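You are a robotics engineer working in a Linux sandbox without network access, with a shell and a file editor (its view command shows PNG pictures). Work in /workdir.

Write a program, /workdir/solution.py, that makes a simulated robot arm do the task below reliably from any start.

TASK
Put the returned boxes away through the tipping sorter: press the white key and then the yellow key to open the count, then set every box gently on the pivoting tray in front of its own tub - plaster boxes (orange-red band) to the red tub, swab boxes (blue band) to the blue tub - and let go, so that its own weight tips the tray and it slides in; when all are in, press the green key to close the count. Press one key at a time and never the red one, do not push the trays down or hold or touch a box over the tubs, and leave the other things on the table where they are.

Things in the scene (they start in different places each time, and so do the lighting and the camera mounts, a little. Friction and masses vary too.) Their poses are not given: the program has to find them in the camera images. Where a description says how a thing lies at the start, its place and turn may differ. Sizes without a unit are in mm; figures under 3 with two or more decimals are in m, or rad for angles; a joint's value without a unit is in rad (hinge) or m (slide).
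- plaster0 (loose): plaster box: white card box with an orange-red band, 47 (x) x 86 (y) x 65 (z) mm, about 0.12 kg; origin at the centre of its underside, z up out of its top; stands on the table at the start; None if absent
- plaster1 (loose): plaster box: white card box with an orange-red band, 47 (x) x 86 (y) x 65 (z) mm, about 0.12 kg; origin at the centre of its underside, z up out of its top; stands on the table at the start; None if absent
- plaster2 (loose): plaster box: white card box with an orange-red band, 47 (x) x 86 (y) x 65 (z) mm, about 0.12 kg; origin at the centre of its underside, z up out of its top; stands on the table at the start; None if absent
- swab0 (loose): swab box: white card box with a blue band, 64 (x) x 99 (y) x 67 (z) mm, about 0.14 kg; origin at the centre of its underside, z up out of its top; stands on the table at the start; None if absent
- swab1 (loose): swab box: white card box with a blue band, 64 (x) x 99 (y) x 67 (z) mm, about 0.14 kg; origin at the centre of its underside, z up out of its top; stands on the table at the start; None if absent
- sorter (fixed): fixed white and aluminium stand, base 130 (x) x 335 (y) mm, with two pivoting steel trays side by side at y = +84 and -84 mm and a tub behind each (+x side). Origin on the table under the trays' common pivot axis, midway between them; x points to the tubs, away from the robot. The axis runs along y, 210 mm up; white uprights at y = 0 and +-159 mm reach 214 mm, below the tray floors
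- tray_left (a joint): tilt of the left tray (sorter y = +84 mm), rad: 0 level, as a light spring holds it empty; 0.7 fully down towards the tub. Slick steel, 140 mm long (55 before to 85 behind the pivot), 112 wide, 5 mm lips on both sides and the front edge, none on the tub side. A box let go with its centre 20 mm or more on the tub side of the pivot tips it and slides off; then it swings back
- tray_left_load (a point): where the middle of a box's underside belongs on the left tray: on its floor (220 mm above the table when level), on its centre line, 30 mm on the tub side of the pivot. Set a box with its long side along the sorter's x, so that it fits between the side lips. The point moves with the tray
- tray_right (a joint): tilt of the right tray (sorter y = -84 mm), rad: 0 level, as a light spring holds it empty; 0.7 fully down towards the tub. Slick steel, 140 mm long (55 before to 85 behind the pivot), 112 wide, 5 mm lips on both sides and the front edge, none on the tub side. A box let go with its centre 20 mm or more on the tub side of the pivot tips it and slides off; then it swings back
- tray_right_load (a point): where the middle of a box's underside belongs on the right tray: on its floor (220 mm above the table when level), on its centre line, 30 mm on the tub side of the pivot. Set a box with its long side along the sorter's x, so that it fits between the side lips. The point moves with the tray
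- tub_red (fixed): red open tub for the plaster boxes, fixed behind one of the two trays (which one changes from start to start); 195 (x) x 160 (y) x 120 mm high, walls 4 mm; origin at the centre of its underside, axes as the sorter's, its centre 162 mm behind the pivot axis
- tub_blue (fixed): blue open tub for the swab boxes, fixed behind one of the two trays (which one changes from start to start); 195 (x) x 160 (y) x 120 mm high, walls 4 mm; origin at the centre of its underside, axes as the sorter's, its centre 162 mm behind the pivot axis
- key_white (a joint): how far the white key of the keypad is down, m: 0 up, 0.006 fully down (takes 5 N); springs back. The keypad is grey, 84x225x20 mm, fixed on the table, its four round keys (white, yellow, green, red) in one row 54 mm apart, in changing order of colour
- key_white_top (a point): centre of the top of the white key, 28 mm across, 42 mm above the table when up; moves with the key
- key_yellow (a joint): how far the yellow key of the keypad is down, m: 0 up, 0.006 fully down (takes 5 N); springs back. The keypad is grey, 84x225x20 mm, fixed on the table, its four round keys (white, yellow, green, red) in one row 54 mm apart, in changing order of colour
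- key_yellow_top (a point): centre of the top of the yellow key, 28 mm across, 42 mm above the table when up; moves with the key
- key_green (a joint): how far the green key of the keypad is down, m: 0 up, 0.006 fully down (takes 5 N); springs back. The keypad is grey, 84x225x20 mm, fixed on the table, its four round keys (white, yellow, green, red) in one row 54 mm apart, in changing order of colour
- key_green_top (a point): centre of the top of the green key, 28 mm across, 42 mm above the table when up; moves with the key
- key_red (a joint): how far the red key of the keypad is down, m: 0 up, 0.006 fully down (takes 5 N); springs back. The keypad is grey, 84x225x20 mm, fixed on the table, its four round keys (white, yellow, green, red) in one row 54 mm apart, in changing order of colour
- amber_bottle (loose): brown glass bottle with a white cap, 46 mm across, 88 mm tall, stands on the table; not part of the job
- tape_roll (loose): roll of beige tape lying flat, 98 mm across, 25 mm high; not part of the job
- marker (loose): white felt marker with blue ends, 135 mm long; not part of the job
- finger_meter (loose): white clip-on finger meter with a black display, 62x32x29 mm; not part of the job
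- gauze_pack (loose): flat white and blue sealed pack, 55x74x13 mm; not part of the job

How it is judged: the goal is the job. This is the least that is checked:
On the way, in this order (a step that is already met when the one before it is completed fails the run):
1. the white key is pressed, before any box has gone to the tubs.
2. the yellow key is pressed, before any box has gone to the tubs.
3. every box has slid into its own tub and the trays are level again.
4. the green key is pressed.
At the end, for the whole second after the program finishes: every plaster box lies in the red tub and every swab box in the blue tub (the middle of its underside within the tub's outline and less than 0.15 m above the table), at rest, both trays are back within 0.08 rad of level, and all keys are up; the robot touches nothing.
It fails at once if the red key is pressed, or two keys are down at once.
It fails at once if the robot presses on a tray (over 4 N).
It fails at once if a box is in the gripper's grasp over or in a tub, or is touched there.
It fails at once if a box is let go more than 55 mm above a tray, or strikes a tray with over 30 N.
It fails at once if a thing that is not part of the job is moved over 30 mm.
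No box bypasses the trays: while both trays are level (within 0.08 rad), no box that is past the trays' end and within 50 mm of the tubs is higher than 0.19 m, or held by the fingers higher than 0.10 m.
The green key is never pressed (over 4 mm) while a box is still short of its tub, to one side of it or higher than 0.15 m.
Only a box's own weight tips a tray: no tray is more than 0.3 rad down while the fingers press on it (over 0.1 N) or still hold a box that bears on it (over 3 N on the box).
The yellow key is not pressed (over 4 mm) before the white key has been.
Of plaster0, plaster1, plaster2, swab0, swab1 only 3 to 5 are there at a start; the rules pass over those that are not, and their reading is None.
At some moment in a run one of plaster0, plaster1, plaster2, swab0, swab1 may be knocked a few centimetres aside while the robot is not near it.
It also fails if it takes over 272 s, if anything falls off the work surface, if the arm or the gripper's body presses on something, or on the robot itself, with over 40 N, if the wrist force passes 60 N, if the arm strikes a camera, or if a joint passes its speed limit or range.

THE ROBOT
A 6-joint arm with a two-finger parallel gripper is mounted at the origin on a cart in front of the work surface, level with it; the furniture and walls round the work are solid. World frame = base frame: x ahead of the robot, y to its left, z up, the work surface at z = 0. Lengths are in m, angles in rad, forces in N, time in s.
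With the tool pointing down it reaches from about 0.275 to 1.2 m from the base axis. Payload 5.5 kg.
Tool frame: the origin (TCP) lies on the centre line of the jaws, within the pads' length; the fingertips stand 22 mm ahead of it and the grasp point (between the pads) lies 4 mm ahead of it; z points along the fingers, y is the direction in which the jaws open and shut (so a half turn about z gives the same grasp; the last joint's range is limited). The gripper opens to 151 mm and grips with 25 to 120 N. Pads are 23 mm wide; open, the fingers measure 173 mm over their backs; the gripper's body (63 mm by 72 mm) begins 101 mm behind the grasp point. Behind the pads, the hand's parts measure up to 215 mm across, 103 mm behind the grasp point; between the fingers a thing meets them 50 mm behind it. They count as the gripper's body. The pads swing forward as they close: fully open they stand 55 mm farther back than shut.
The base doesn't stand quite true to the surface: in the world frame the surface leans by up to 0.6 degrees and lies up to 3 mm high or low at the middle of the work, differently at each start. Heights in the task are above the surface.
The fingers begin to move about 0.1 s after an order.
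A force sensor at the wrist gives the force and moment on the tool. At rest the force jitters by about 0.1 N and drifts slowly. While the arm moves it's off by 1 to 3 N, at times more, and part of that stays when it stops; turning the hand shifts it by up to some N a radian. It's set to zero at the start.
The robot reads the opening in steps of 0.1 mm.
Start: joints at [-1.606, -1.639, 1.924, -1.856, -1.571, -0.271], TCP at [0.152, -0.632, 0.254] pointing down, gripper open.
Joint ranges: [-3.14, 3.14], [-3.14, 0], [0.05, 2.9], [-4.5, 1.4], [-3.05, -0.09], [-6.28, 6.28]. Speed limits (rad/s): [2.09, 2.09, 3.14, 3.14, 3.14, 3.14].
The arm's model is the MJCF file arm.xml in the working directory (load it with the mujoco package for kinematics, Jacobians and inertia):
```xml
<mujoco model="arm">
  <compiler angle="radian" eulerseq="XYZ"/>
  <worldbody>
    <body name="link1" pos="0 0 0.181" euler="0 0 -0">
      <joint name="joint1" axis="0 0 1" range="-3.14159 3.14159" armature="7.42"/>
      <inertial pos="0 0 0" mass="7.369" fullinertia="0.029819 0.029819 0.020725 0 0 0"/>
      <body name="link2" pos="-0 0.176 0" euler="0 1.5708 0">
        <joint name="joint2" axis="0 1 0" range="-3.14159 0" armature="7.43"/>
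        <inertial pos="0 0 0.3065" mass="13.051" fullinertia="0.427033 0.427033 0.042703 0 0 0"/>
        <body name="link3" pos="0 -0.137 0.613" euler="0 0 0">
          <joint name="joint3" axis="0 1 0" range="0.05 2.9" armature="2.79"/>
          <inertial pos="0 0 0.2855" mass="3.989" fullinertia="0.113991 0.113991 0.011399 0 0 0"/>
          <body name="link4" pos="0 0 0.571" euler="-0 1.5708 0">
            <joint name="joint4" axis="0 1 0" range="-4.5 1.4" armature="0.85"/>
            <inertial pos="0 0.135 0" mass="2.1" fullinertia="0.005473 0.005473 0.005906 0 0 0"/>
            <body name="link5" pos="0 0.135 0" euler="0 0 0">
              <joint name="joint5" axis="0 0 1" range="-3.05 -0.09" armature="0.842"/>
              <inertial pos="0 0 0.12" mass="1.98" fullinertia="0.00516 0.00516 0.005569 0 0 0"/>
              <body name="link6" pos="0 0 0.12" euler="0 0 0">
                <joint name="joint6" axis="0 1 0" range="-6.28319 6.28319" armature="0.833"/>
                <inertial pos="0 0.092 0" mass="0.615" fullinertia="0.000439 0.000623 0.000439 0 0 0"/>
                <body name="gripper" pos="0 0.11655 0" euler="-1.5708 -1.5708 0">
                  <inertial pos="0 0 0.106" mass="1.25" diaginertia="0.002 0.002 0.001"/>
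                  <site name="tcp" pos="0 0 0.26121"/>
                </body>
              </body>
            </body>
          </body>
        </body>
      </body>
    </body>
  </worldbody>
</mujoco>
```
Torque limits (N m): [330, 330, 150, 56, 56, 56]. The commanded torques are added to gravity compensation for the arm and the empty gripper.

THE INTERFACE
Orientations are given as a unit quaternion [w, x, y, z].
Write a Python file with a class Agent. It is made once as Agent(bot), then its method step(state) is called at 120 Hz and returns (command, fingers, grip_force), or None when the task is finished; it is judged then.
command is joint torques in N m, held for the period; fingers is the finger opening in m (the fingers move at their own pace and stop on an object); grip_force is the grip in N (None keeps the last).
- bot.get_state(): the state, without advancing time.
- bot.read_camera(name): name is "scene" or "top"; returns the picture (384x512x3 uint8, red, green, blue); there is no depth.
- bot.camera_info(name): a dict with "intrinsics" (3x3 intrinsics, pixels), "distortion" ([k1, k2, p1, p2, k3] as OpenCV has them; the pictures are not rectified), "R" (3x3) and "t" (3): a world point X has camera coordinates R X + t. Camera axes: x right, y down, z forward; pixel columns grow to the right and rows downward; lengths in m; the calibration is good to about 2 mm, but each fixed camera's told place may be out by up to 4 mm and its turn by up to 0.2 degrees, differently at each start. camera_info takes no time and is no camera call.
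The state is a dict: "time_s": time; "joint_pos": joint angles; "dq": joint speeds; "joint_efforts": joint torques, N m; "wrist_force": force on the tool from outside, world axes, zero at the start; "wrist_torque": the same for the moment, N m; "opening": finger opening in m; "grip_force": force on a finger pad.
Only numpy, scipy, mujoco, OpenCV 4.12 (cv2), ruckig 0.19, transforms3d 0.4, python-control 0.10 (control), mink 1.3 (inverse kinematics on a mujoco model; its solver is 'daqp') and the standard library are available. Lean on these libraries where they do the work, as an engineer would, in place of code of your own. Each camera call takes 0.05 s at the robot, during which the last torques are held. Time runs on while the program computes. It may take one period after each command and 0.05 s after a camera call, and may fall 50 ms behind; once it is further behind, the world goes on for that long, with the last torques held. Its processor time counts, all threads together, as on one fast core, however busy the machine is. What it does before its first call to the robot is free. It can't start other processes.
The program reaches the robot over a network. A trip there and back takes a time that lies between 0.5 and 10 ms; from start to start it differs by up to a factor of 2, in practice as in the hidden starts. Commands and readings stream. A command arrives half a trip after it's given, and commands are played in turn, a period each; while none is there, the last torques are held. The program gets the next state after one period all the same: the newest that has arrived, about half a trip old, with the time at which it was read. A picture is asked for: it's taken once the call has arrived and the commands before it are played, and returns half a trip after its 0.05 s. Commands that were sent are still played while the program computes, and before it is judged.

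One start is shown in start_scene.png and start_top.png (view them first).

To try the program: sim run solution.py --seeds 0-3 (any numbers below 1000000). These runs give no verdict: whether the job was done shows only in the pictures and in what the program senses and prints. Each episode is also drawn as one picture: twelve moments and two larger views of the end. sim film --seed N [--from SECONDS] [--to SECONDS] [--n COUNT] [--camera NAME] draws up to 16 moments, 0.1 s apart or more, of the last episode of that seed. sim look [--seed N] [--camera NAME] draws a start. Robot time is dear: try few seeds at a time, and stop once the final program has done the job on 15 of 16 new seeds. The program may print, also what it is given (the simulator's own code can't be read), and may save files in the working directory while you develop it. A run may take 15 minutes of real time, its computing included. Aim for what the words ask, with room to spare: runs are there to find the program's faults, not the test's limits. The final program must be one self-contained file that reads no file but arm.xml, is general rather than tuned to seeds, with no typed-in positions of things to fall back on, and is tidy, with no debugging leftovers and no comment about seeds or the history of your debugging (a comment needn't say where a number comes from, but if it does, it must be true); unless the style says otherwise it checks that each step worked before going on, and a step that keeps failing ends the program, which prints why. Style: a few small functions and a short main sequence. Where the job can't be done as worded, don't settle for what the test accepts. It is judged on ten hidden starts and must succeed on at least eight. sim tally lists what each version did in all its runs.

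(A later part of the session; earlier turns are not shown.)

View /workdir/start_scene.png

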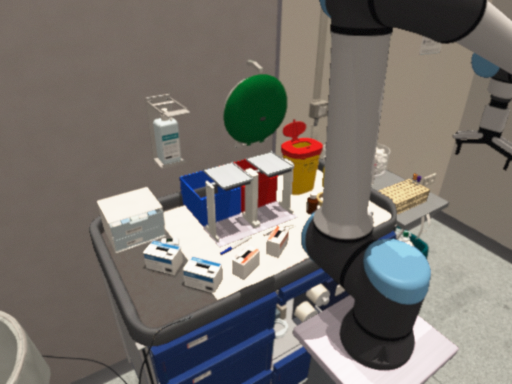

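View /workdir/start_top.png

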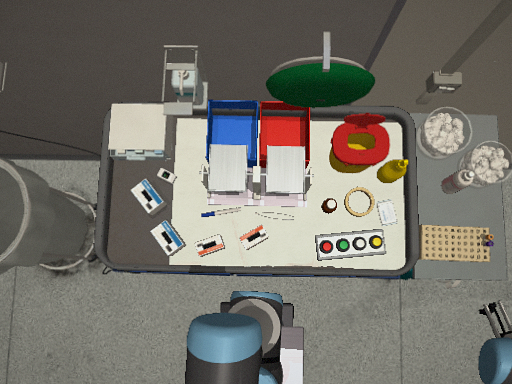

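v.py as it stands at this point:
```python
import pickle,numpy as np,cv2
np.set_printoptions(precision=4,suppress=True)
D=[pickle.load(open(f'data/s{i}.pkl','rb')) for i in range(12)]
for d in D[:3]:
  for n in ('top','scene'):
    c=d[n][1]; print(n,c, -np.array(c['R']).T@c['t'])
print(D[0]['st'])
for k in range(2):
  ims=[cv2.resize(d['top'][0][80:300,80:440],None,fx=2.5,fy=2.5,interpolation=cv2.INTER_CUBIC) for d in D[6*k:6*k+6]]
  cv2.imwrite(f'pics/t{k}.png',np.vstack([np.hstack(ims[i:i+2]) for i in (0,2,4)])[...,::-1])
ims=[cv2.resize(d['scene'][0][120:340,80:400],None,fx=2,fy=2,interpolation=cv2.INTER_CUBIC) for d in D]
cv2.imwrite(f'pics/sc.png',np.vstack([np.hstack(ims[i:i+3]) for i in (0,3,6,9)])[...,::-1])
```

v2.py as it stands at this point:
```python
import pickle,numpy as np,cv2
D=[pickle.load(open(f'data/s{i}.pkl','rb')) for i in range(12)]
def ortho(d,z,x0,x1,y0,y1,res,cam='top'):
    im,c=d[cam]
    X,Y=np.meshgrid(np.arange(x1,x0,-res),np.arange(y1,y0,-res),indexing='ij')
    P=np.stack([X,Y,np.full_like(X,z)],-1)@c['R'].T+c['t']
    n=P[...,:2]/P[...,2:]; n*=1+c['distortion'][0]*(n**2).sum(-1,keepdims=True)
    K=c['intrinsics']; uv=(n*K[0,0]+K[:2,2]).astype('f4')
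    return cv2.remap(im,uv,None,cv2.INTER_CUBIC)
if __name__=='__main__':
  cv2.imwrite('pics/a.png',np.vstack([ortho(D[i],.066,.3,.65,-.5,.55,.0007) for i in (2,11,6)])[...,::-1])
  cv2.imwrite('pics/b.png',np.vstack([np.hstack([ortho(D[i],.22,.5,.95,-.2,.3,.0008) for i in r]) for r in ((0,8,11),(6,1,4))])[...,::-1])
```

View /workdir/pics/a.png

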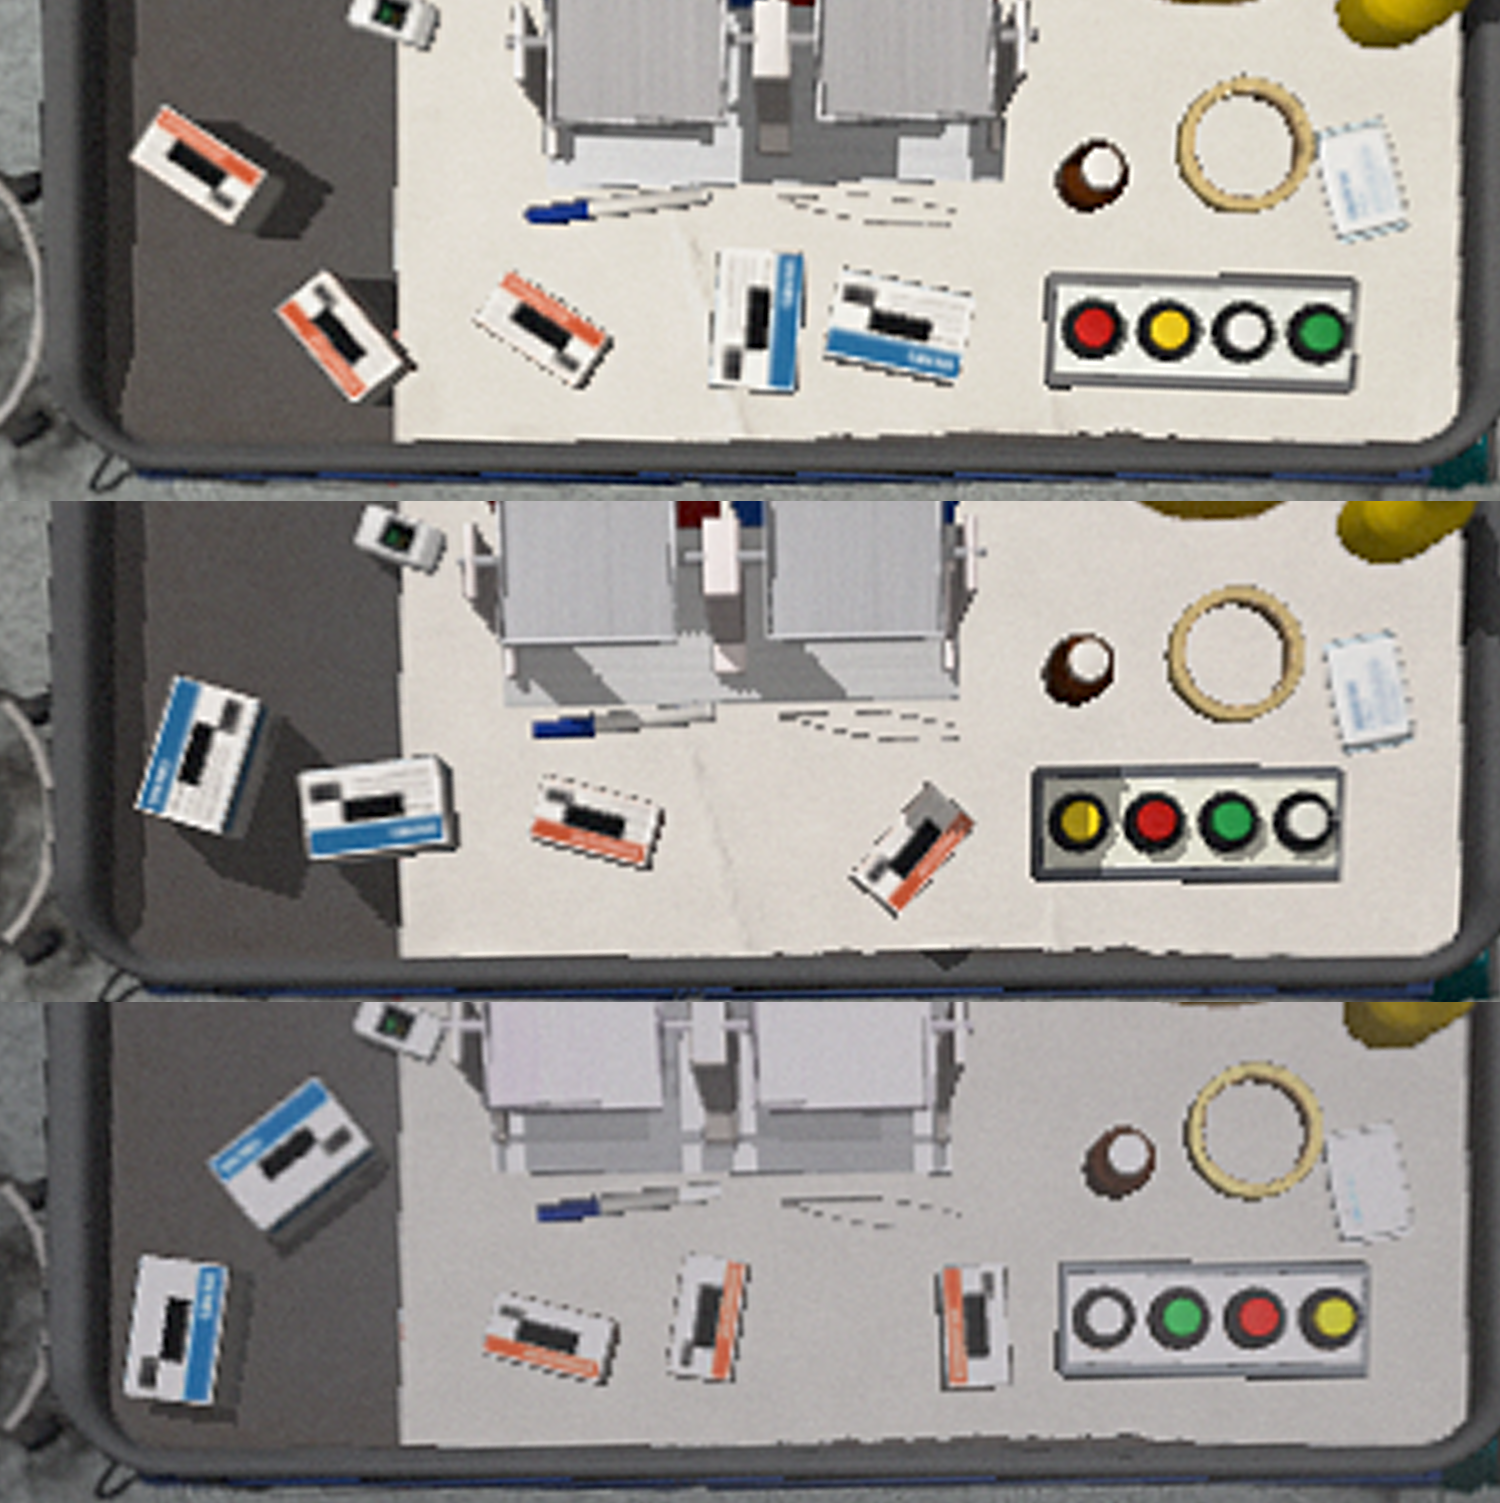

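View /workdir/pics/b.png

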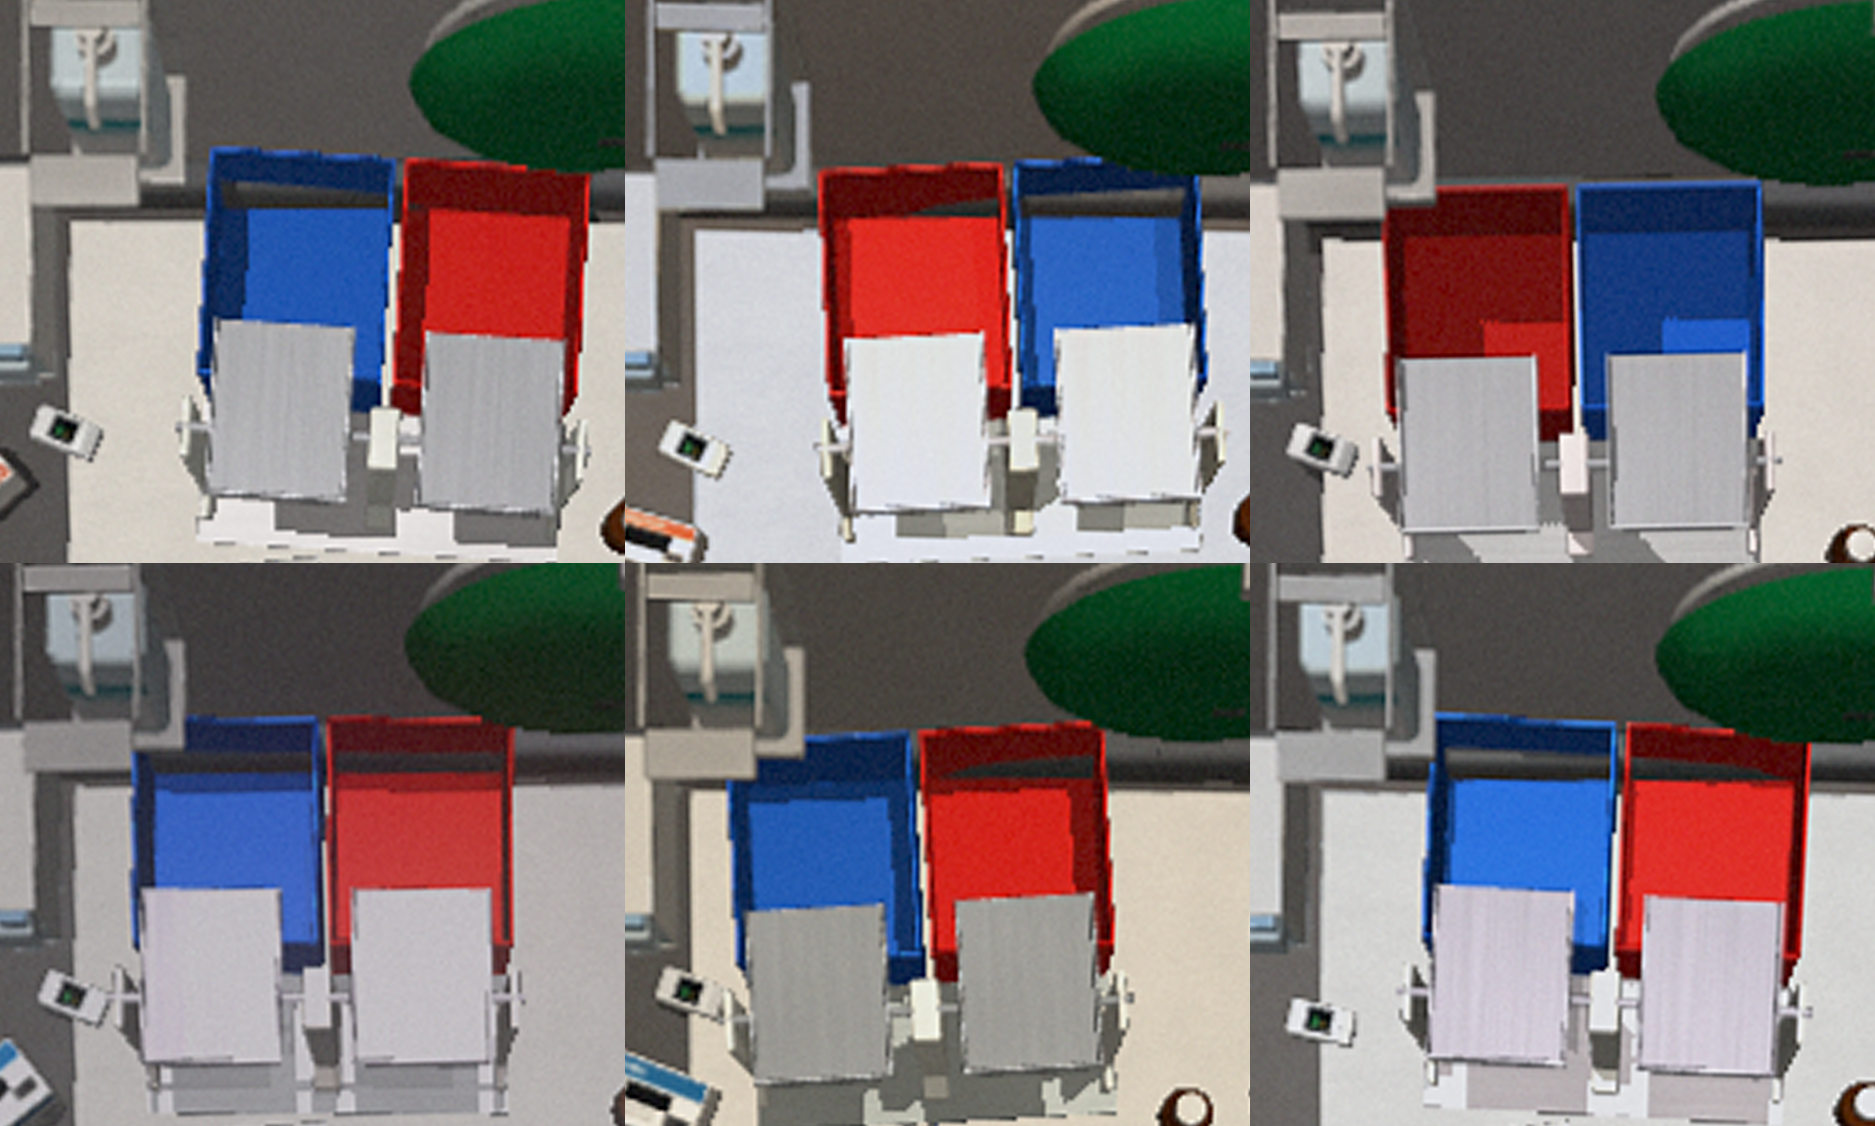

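```bash
cd /workdir; cat > vision.py <<'E'
import itertools
from collections import namedtuple

import cv2
import mujoco
import numpy as np
import ruckig
from scipy.ndimage import maximum_filter
from scipy.optimize import minimize
from scipy.spatial.transform import Rotation

cv2.setNumThreads(1)

# ---------------------------------------------------------------- task data (m, rad, N, s)

# size: width, length, height.  band, slot, code: print on the lid as (u0, u1, v0, v1), with u
# along the lid and v across it.
Kind = namedtuple("Kind", "name tub size colour band slot code")
KINDS = (
    Kind("plaster", "red", (0.047, 0.086, 0.065), (0.95, 0.45, 0.28),
         (-0.043, 0.043, 0.009, 0.0225), (-0.021, 0.021, -0.007, 0.007), (0.024, 0.038, -0.017, -0.008)),
    Kind("swab", "blue", (0.064, 0.099, 0.067), (0.20, 0.52, 0.75),
         (-0.0495, 0.0495, 0.012, 0.031), (-0.021, 0.021, -0.007, 0.007), (0.024, 0.042, -0.022, -0.010)),
)
Box = namedtuple("Box", "kind xy yaw score")
Sorter = namedtuple("Sorter", "xy yaw side")  # side: tub colour -> +1 (left) or -1 (right)

LID_Z = 0.066
KEY_Z, KEY_PITCH, KEY_RADIUS = 0.042, 0.054, 0.014
KEY_COLOURS = {"white": (1, 1, 1), "yellow": (1, 0.85, 0.1), "green": (0.2, 1, 0.4), "red": (1, 0.15, 0.15)}
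TRAY_Z, TRAY_Y, TRAY_END, TRAY_FRONT, TRAY_HALF = 0.220, 0.084, 0.085, -0.055, 0.056
TUB_Z, TUB_X, TUB_HALF = 0.120, 0.162, (0.0975, 0.080)
SEARCH_AREA = (0.25, 1.00, -0.60, 0.60)  # x0, x1, y0, y1: the work surface with a margin


class Failure(Exception):
    """A step did not work and the job cannot go on."""


def place(points, xy, yaw):
    """Points (..., 2) of a frame at (xy, yaw), in the parent frame."""
    c, s = np.cos(yaw), np.sin(yaw)
    return np.asarray(points) @ np.array([[c, s], [-s, c]]) + xy


def grid(u0, u1, v0, v1, step):
    """Cell centres (rows, columns, 2) of a rectangle."""
    u, v = (np.linspace(a, b, 2 * round((b - a) / step) + 1)[1::2] for a, b in ((u0, u1), (v0, v1)))
    return np.stack(np.meshgrid(u, v, indexing="ij"), -1)


# ---------------------------------------------------------------- vision

class Picture:
    """A camera picture that is read by world position."""

    def __init__(self, image, info):
        self.image = image.astype(np.float32)
        self.K, self.R, self.t = (np.asarray(info[k], float) for k in ("intrinsics", "R", "t"))
        self.distortion = info["distortion"]

    def colours(self, xy, z):
        """RGB seen at the world points xy (rows, columns, 2) at height z."""
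        p = xy @ self.R[:, :2].T + (z * self.R[:, 2] + self.t)
        x, y = p[..., 0] / p[..., 2], p[..., 1] / p[..., 2]
        k1, k2, p1, p2, k3 = self.distortion
        r2 = x * x + y * y
        radial = 1 + r2 * (k1 + r2 * (k2 + r2 * k3))
        u = self.K[0, 0] * (x * radial + 2 * p1 * x * y + p2 * (r2 + 2 * x * x)) + self.K[0, 2]
        v = self.K[1, 1] * (y * radial + 2 * p2 * x * y + p1 * (r2 + 2 * y * y)) + self.K[1, 2]
        return cv2.remap(self.image, u.astype(np.float32), v.astype(np.float32), cv2.INTER_LINEAR)


def brightness(rgb):
    return np.maximum(np.maximum(rgb[..., 0], rgb[..., 1]), rgb[..., 2])


def tint(rgb, colour):
    """How strongly red or blue a colour is, from 0 to 1, whatever its brightness."""
    own, other = (0, 2) if colour == "red" else (2, 0)
    lead = rgb[..., own] - np.maximum(rgb[..., 1], rgb[..., other])
    return np.clip(2.5 * lead / (rgb[..., own] + 20), 0, 1)


def peaks(response, threshold, spacing):
    """Mask of the local maxima above a threshold."""
    return (response == maximum_filter(response, spacing)) & (response > threshold)


def refine(score, pose, steps):
    """The pose (x, y, yaw) near the given one that maximises score, and that score."""
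    simplex = np.vstack([np.zeros(3), np.eye(3)]) - 0.25
    fit = minimize(lambda d: -score(pose + d * steps), np.zeros(3), method="Nelder-Mead",
                   options=dict(initial_simplex=simplex, xatol=0.03, fatol=1e-3, maxfev=150))
    return pose + fit.x * steps, -fit.fun


def lid_template(kind):
    """Points on a lid and the normalised colours expected there."""
    w, l = kind.size[0] / 2 - 0.001, kind.size[1] / 2 - 0.001
    points = grid(-l, l, -w, w, 0.0005)
    image = np.ones(points.shape[:2] + (3,), np.float32)
    for (u0, u1, v0, v1), colour in ((kind.band, kind.colour), (kind.slot, 0.13), (kind.code, 0.4)):
        image[np.all((points > (u0, v0)) & (points < (u1, v1)), -1)] = colour
    image = cv2.GaussianBlur(image, (0, 0), 3)[2::5, 2::5].ravel()
    image -= image.mean()
    return points[2::5, 2::5].reshape(-1, 2), image / np.linalg.norm(image)


LIDS = {kind.name: lid_template(kind) for kind in KINDS}


def lid_scores(picture, kind, poses, z=0.0):
    """Correlation of the picture with the lid of a box standing at height z, for each pose."""
    points, template = LIDS[kind.name]
    seen = picture.colours(np.array([place(points, p[:2], p[2]) for p in poses]), z + kind.size[2])
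    seen = seen.reshape(len(poses), -1)
    seen = seen - seen.mean(1, keepdims=True)
    return seen @ template / (np.linalg.norm(seen, axis=1) + 1e-6)


def fit_box(picture, xy, z=0.0):
    """The box whose lid's dark slot is near xy, or None."""
    poses = [np.array([*xy, yaw]) for yaw in np.arange(0, 2 * np.pi, np.pi / 12)]
    scores = np.array([lid_scores(picture, kind, poses, z) for kind in KINDS])
    k, i = np.unravel_index(scores.argmax(), scores.shape)
    if scores[k, i] < 0.45:
        return None
    pose, score = refine(lambda p: lid_scores(picture, KINDS[k], [p], z)[0], poses[i], (0.004, 0.004, 0.12))
    return Box(KINDS[k], pose[:2], pose[2], score) if score > 0.7 else None


def find_boxes(picture, area, z=0.0):
    """The boxes standing at height z within an area."""
    points = grid(*area, 0.003)
    rgb = picture.colours(points, z + LID_Z)
    level = np.log(brightness(rgb) + 20)
    dark = cv2.morphologyEx(level, cv2.MORPH_BLACKHAT, cv2.getStructuringElement(cv2.MORPH_ELLIPSE, (9, 9)))
    banded = cv2.blur(np.abs(rgb[..., 0] - rgb[..., 2]) / (brightness(rgb) + 20), (17, 17)) > 0.05
    boxes = []
    for xy in points[peaks(cv2.GaussianBlur(dark, (0, 0), 3.5), 0.25, 11) & banded]:
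        box = fit_box(picture, xy, z)
        if box and all(np.linalg.norm(box.xy - other.xy) > 0.03 for other in boxes):
            boxes.append(box)
    return boxes


def find_keys(picture):
    """Key centres by colour, and the direction of their row: four discs in dark rings."""
    points = grid(*SEARCH_AREA, 0.002)
    level = np.log(brightness(picture.colours(points, KEY_Z)) + 20)
    radius = np.linalg.norm(grid(-0.021, 0.021, -0.021, 0.021, 0.002), axis=-1)
    disc, ring = radius < KEY_RADIUS - 0.001, (radius > KEY_RADIUS + 0.001) & (radius < 0.020)
    response = cv2.filter2D(level, -1, disc / disc.sum() - ring / ring.sum())
    found = points[peaks(response, 0.35, 15)]
    slots = np.arange(4) - 1.5
    for a, b in itertools.combinations(found, 2):
        if abs(np.linalg.norm(b - a) - 3 * KEY_PITCH) > 0.008:
            continue
        gaps = np.linalg.norm(np.linspace(a, b, 4)[:, None] - found, axis=-1)
        if gaps.min(1).max() > 0.006:
            continue
        pitch, middle = np.polyfit(slots, found[gaps.argmin(1)], 1)
        centres = middle + np.outer(slots, pitch)
        patch = grid(-0.007, 0.007, -0.007, 0.007, 0.002)
        seen = np.array([picture.colours(c + patch, KEY_Z).mean((0, 1)) for c in centres])
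        seen /= seen.max(1, keepdims=True)
        names = [min(KEY_COLOURS, key=lambda n: np.linalg.norm(rgb - KEY_COLOURS[n])) for rgb in seen]
        if len(set(names)) == 4:
            return dict(zip(names, centres)), np.arctan2(pitch[1], pitch[0])
    return None


def edge_contrast(picture, pose, colour, start, end, z, width):
    """How much more of a tub's colour lies left than right of a line given in the sorter's frame."""
    along = np.subtract(end, start)
    left = np.array([-along[1], along[0]]) / np.linalg.norm(along)
    offsets = np.array([1, 0.6, 0.2, -0.2, -0.6, -1]) * width
    points = np.linspace(start, end, 24) + offsets[:, None, None] * left
    rgb = picture.colours(place(points, pose[:2], pose[2]), z).mean(1)
    lead = rgb[:, 0] - rgb[:, 2] if colour == "red" else rgb[:, 2] - rgb[:, 0]
    return (lead[:3].mean() - lead[3:].mean()) / (np.abs(lead).max() + 20)


def sorter_score(picture, pose, side, width):
    """Mean contrast along the trays' tub-side outline and the tubs' rims."""
    contrast = []
    for colour, sign in side.items():
        y, far = sign * TRAY_Y, TUB_X + TUB_HALF[0]
        lo, hi, tub_lo, tub_hi = y - TRAY_HALF, y + TRAY_HALF, y - TUB_HALF[1], y + TUB_HALF[1]
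        for weight, start, end, z in (
                (3, (TRAY_END, hi - 0.005), (TRAY_END, lo + 0.005), TRAY_Z),
                (1, (0.045, hi), (TRAY_END - 0.005, hi), TRAY_Z + 0.003),
                (1, (TRAY_END - 0.005, lo), (0.045, lo), TRAY_Z + 0.003),
                (1, (far, tub_lo), (far, tub_hi), TUB_Z)):
            contrast += weight * [edge_contrast(picture, pose, colour, start, end, z, width)]
    return np.mean(contrast)


def find_sorter(picture):
    """Pose of the sorter, and which tub is on which side."""
    points = grid(*SEARCH_AREA, 0.004)
    rgb = picture.colours(points, TUB_Z)
    blobs = {}
    for colour in ("red", "blue"):
        mask = cv2.morphologyEx((tint(rgb, colour) > 0.6).astype(np.uint8), cv2.MORPH_CLOSE, np.ones((5, 5)))
        count, labels, stats, _ = cv2.connectedComponentsWithStats(mask)
        blobs[colour] = [points[labels == i].mean(0) for i in range(1, count) if stats[i, cv2.CC_STAT_AREA] > 700]
    for red, blue in itertools.product(blobs["red"], blobs["blue"]):
        if abs(np.linalg.norm(red - blue) - 2 * TRAY_Y) > 0.03:
            continue
        sign = 1 if red[1] > blue[1] else -1
        side, across = {"red": sign, "blue": -sign}, sign * (red - blue)
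        yaw = np.arctan2(-across[0], across[1])
        guesses = [np.array([*place((-TUB_X - shift, 0), (red + blue) / 2, yaw), yaw])
                   for shift in np.arange(-0.01, 0.05, 0.005)]
        pose = max(guesses, key=lambda p: sorter_score(picture, p, side, 0.012))
        for width in (0.010, 0.004):
            pose, score = refine(lambda p: sorter_score(picture, p, side, width), pose, (width, width, 5 * width))
        print('sorter score',score)
        if score > 0.3:
            return Sorter(pose[:2], pose[2], side)
    return None
E
cat > tv.py <<'E'
import pickle,time
from vision import *
np.set_printoptions(precision=4,suppress=True)
crops={k.name:[] for k in KINDS}; out=[]
for i in range(12):
    d=pickle.load(open(f'data/s{i}.pkl','rb')); p=Picture(*d['top'])
    t0=time.time(); B=find_boxes(p,SEARCH_AREA); t1=time.time(); K=find_keys(p); t2=time.time(); S=find_sorter(p); t3=time.time()
    print(i,np.diff([t0,t1,t2,t3]),S,K)
    for b in B:
        print('   ',b.kind.name,b.xy,round(b.yaw,2),round(b.score,2))
        crops[b.kind.name].append(p.colours(place(grid(-.06,.06,-.045,.045,.0002),b.xy,b.yaw),b.kind.size[2]))
    if S:
      im=p.colours(place(grid(-.08,.24,-.18,.18,.0008),S.xy,S.yaw),.22).astype('u1').copy()
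      for s in (1,-1):
        cv2.rectangle(im,(int((s*.084-.056+.18)/.0008),int((-.055+.08)/.0008)),(int((s*.084+.056+.18)/.0008),int((.085+.08)/.0008)),(0,255,0))
      out.append(im[::-1,::-1])
ims=[]
for k in KINDS:
    im=np.mean(crops[k.name],0).astype('u1'); w,l=k.size[0]/2,k.size[1]/2
    for u0,u1,v0,v1 in (k.band,k.slot,k.code,(-l,l,-w,w)):
        cv2.rectangle(im,(int((v0+.045)/.0002),int((u0+.06)/.0002)),(int((v1+.045)/.0002),int((u1+.06)/.0002)),(0,255,0))
    ims.append(im)
cv2.imwrite('pics/a.png',np.hstack(ims)[...,::-1])
while len(out)<12: out.append(out[0]*0)
cv2.imwrite('pics/b.png',np.vstack([np.hstack(out[i:i+4]) for i in (0,4,8)])[...,::-1])
E
python tv.py
```

View /workdir/pics/a.png

View /workdir/pics/b.png

```text
sorter score 0.6471045613288879
0 [0.1182 0.0361 0.0651] Sorter(xy=array([ 0.602 , -0.0073]), yaw=np.float64(-0.06249201720785305), side={'red': -1, 'blue': 1}) ({'red': array([ 0.399 , -0.3876]), 'yellow': array([ 0.413 , -0.3362]), 'green': array([ 0.427 , -0.2848]), 'white': array([ 0.441 , -0.2334])}, np.float64(1.3048735499402693))
    plaster [0.4288 0.0522] 2.63 0.91
    swab [0.4362 0.2901] 5.23 0.9
    plaster [0.5893 0.3686] 2.29 0.89
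sorter score 0.6537577509880066
1 [0.2075 0.0235 0.0732] Sorter(xy=array([0.594 , 0.0607]), yaw=np.float64(0.05201979662890839), side={'red': -1, 'blue': 1}) ({'yellow': array([ 0.4074, -0.3314]), 'red': array([ 0.4168, -0.2788]), 'green': array([ 0.4262, -0.2262]), 'white': array([ 0.4356, -0.1736])}, np.float64(1.393955874462953))
    swab [ 0.4226 -0.0449] 4.25 0.87
    plaster [0.4258 0.183 ] 0.96 0.9
    swab [0.5442 0.3143] 4.34 0.89
    plaster [ 0.6751 -0.2374] 3.56 0.72
sorter score 0.6131169199943542
2 [0.1499 0.025  0.0831] Sorter(xy=array([0.5943, 0.0079]), yaw=np.float64(0.0145374898948577), side={'red': -1, 'blue': 1}) ({'green': array([ 0.4188, -0.3786]), 'white': array([ 0.4196, -0.3252]), 'yellow': array([ 0.4204, -0.2718]), 'red': array([ 0.4212, -0.2184])}, np.float64(1.5558161740275258))
    plaster [0.4145 0.3131] 0.7 0.91
    plaster [0.4216 0.1718] 4.14 0.9
    swab [ 0.422  -0.0797] 1.37 0.9
    swab [0.4268 0.0199] 3.07 0.91
    plaster [0.5353 0.413 ] 4.13 0.91
    plaster [ 0.6239 -0.4198] 4.68 0.74
sorter score 0.6118667721748352
3 [0.1336 0.0242 0.0773] Sorter(xy=array([0.5944, 0.0298]), yaw=np.float64(0.023070957629633283), side={'red': 1, 'blue': -1}) ({'white': array([ 0.4276, -0.401 ]), 'yellow': array([ 0.4282, -0.347 ]), 'green': array([ 0.4288, -0.293 ]), 'red': array([ 0.4294, -0.239 ])}, np.float64(1.559685672897289))
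    swab [0.422 0.386] 1.97 0.9
    plaster [0.4252 0.2273] 5.31 0.89
    plaster [0.4295 0.0311] 3.07 0.89
    plaster [ 0.4334 -0.1125] 5.06 0.87
    swab [0.5336 0.3177] 3.65 0.9
sorter score 0.6548330187797546
4 [0.118  0.0229 0.075 ] Sorter(xy=array([0.6005, 0.0175]), yaw=np.float64(-0.05521787777123021), side={'red': -1, 'blue': 1}) ({'yellow': array([ 0.417, -0.197]), 'red': array([ 0.423, -0.251]), 'white': array([ 0.429, -0.305]), 'green': array([ 0.435, -0.359])}, np.float64(-1.460139105621001))
    swab [0.4231 0.1723] 1.72 0.89
    plaster [0.4303 0.0444] 1.96 0.89
    plaster [ 0.4362 -0.0793] 1.41 0.88
    plaster [0.4415 0.4203] 4.77 0.88
    plaster [ 0.6186 -0.4068] 4.3 0.72
sorter score 0.6435950398445129
5 [0.1685 0.0227 0.0757] Sorter(xy=array([0.5999, 0.0408]), yaw=np.float64(-0.03032630578217464), side={'red': 1, 'blue': -1}) ({'red': array([ 0.4066, -0.2524]), 'white': array([ 0.4072, -0.3058]), 'yellow': array([ 0.4078, -0.3592]), 'green': array([ 0.4084, -0.4126])}, np.float64(-1.5595608445369327))
    plaster [0.4093 0.1772] 1.94 0.88
    swab [0.4186 0.0572] 0.04 0.87
    plaster [ 0.4209 -0.0376] 5.95 0.87
    swab [0.4275 0.2798] 3.15 0.88
    plaster [0.5605 0.3475] 3.89 0.89
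    plaster [ 0.6801 -0.2416] 3.41 0.7
    plaster [0.7529 0.202 ] 3.44 0.7
sorter score 0.6185256838798523
6 [0.0914 0.0228 0.0709] Sorter(xy=array([0.6049, 0.0474]), yaw=np.float64(-0.0014821185752320705), side={'red': -1, 'blue': 1}) ({'yellow': array([ 0.431, -0.389]), 'red': array([ 0.431, -0.335]), 'green': array([ 0.431, -0.281]), 'white': array([ 0.431, -0.227])}, np.float64(1.5707963267948966))
    plaster [0.4158 0.167 ] 1.33 0.89
    swab [0.4209 0.427 ] 3.02 0.88
    plaster [ 0.4233 -0.133 ] 0.07 0.88
    plaster [0.4302 0.0549] 3.0 0.89
    swab [0.5441 0.3488] 5.4 0.91
sorter score 0.6182461380958557
7 [0.1356 0.0234 0.077 ] Sorter(xy=array([0.5987, 0.0036]), yaw=np.float64(-0.03455647115103603), side={'red': -1, 'blue': 1}) ({'green': array([ 0.4044, -0.3588]), 'yellow': array([ 0.4058, -0.3056]), 'red': array([ 0.4072, -0.2524]), 'white': array([ 0.4086, -0.1992])}, np.float64(1.5444866095419734))
    swab [ 0.4155 -0.0777] 1.81 0.9
    plaster [0.4213 0.2403] 0.45 0.89
    swab [0.4366 0.0415] 1.56 0.91
    plaster [0.4375 0.3431] 0.43 0.89
    plaster [0.5645 0.3289] 4.55 0.9
sorter score 0.6493183374404907
8 [0.2249 0.0228 0.0767] Sorter(xy=array([ 0.6005, -0.0187]), yaw=np.float64(0.04345683933022481), side={'red': 1, 'blue': -1}) ({'green': array([ 0.4206, -0.2644]), 'white': array([ 0.4212, -0.3178]), 'red': array([ 0.4218, -0.3712]), 'yellow': array([ 0.4224, -0.4246])}, np.float64(-1.5595608445369327))
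    swab [0.4136 0.2428] 1.99 0.89
    plaster [0.4212 0.0487] 1.08 0.89
    swab [ 0.4325 -0.0836] 1.72 0.89
    plaster [0.5436 0.3151] 4.44 0.9
    plaster [ 0.6763 -0.2433] 3.54 0.72
sorter score 0.6273917555809021
9 [0.1222 0.0222 0.0848] Sorter(xy=array([ 0.6089, -0.0024]), yaw=np.float64(0.03523679324514785), side={'red': 1, 'blue': -1}) ({'red': array([ 0.4128, -0.3608]), 'white': array([ 0.4196, -0.3076]), 'yellow': array([ 0.4264, -0.2544]), 'green': array([ 0.4332, -0.2012])}, np.float64(1.4436661312321726))
    plaster [0.405  0.1332] 4.84 0.88
    swab [ 0.4245 -0.0871] 1.64 0.9
    plaster [0.4498 0.2951] 3.28 0.89
    swab [0.5674 0.3881] 2.6 0.9
    plaster [ 0.6883 -0.2406] 3.39 0.71
sorter score 0.644050657749176
10 [0.1256 0.0232 0.0706] Sorter(xy=array([0.5953, 0.0161]), yaw=np.float64(-0.052768623878938326), side={'red': -1, 'blue': 1}) ({'yellow': array([ 0.423 , -0.3468]), 'red': array([ 0.431 , -0.2936]), 'white': array([ 0.439 , -0.2404]), 'green': array([ 0.447 , -0.1872])}, np.float64(1.4215387321431394))
    plaster [0.4205 0.1725] 1.5 0.89
    swab [ 0.4268 -0.0685] 1.39 0.9
    plaster [0.4286 0.0484] 1.39 0.89
    plaster [0.455  0.3355] 4.2 0.9
    swab [0.7531 0.1715] 3.5 0.71
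sorter score 0.6571972966194153
11 [0.1115 0.0241 0.0877] Sorter(xy=array([0.5814, 0.0419]), yaw=np.float64(0.01749455397852761), side={'red': 1, 'blue': -1}) ({'yellow': array([ 0.4266, -0.2092]), 'red': array([ 0.4272, -0.2624]), 'green': array([ 0.4278, -0.3156]), 'white': array([ 0.4284, -0.3688])}, np.float64(-1.559518609456501))
    plaster [ 0.408  -0.0904] 2.48 0.79
    plaster [0.4261 0.134 ] 1.34 0.9
    swab [0.4355 0.2885] 1.71 0.9
    swab [0.4729 0.4126] 5.99 0.91
```

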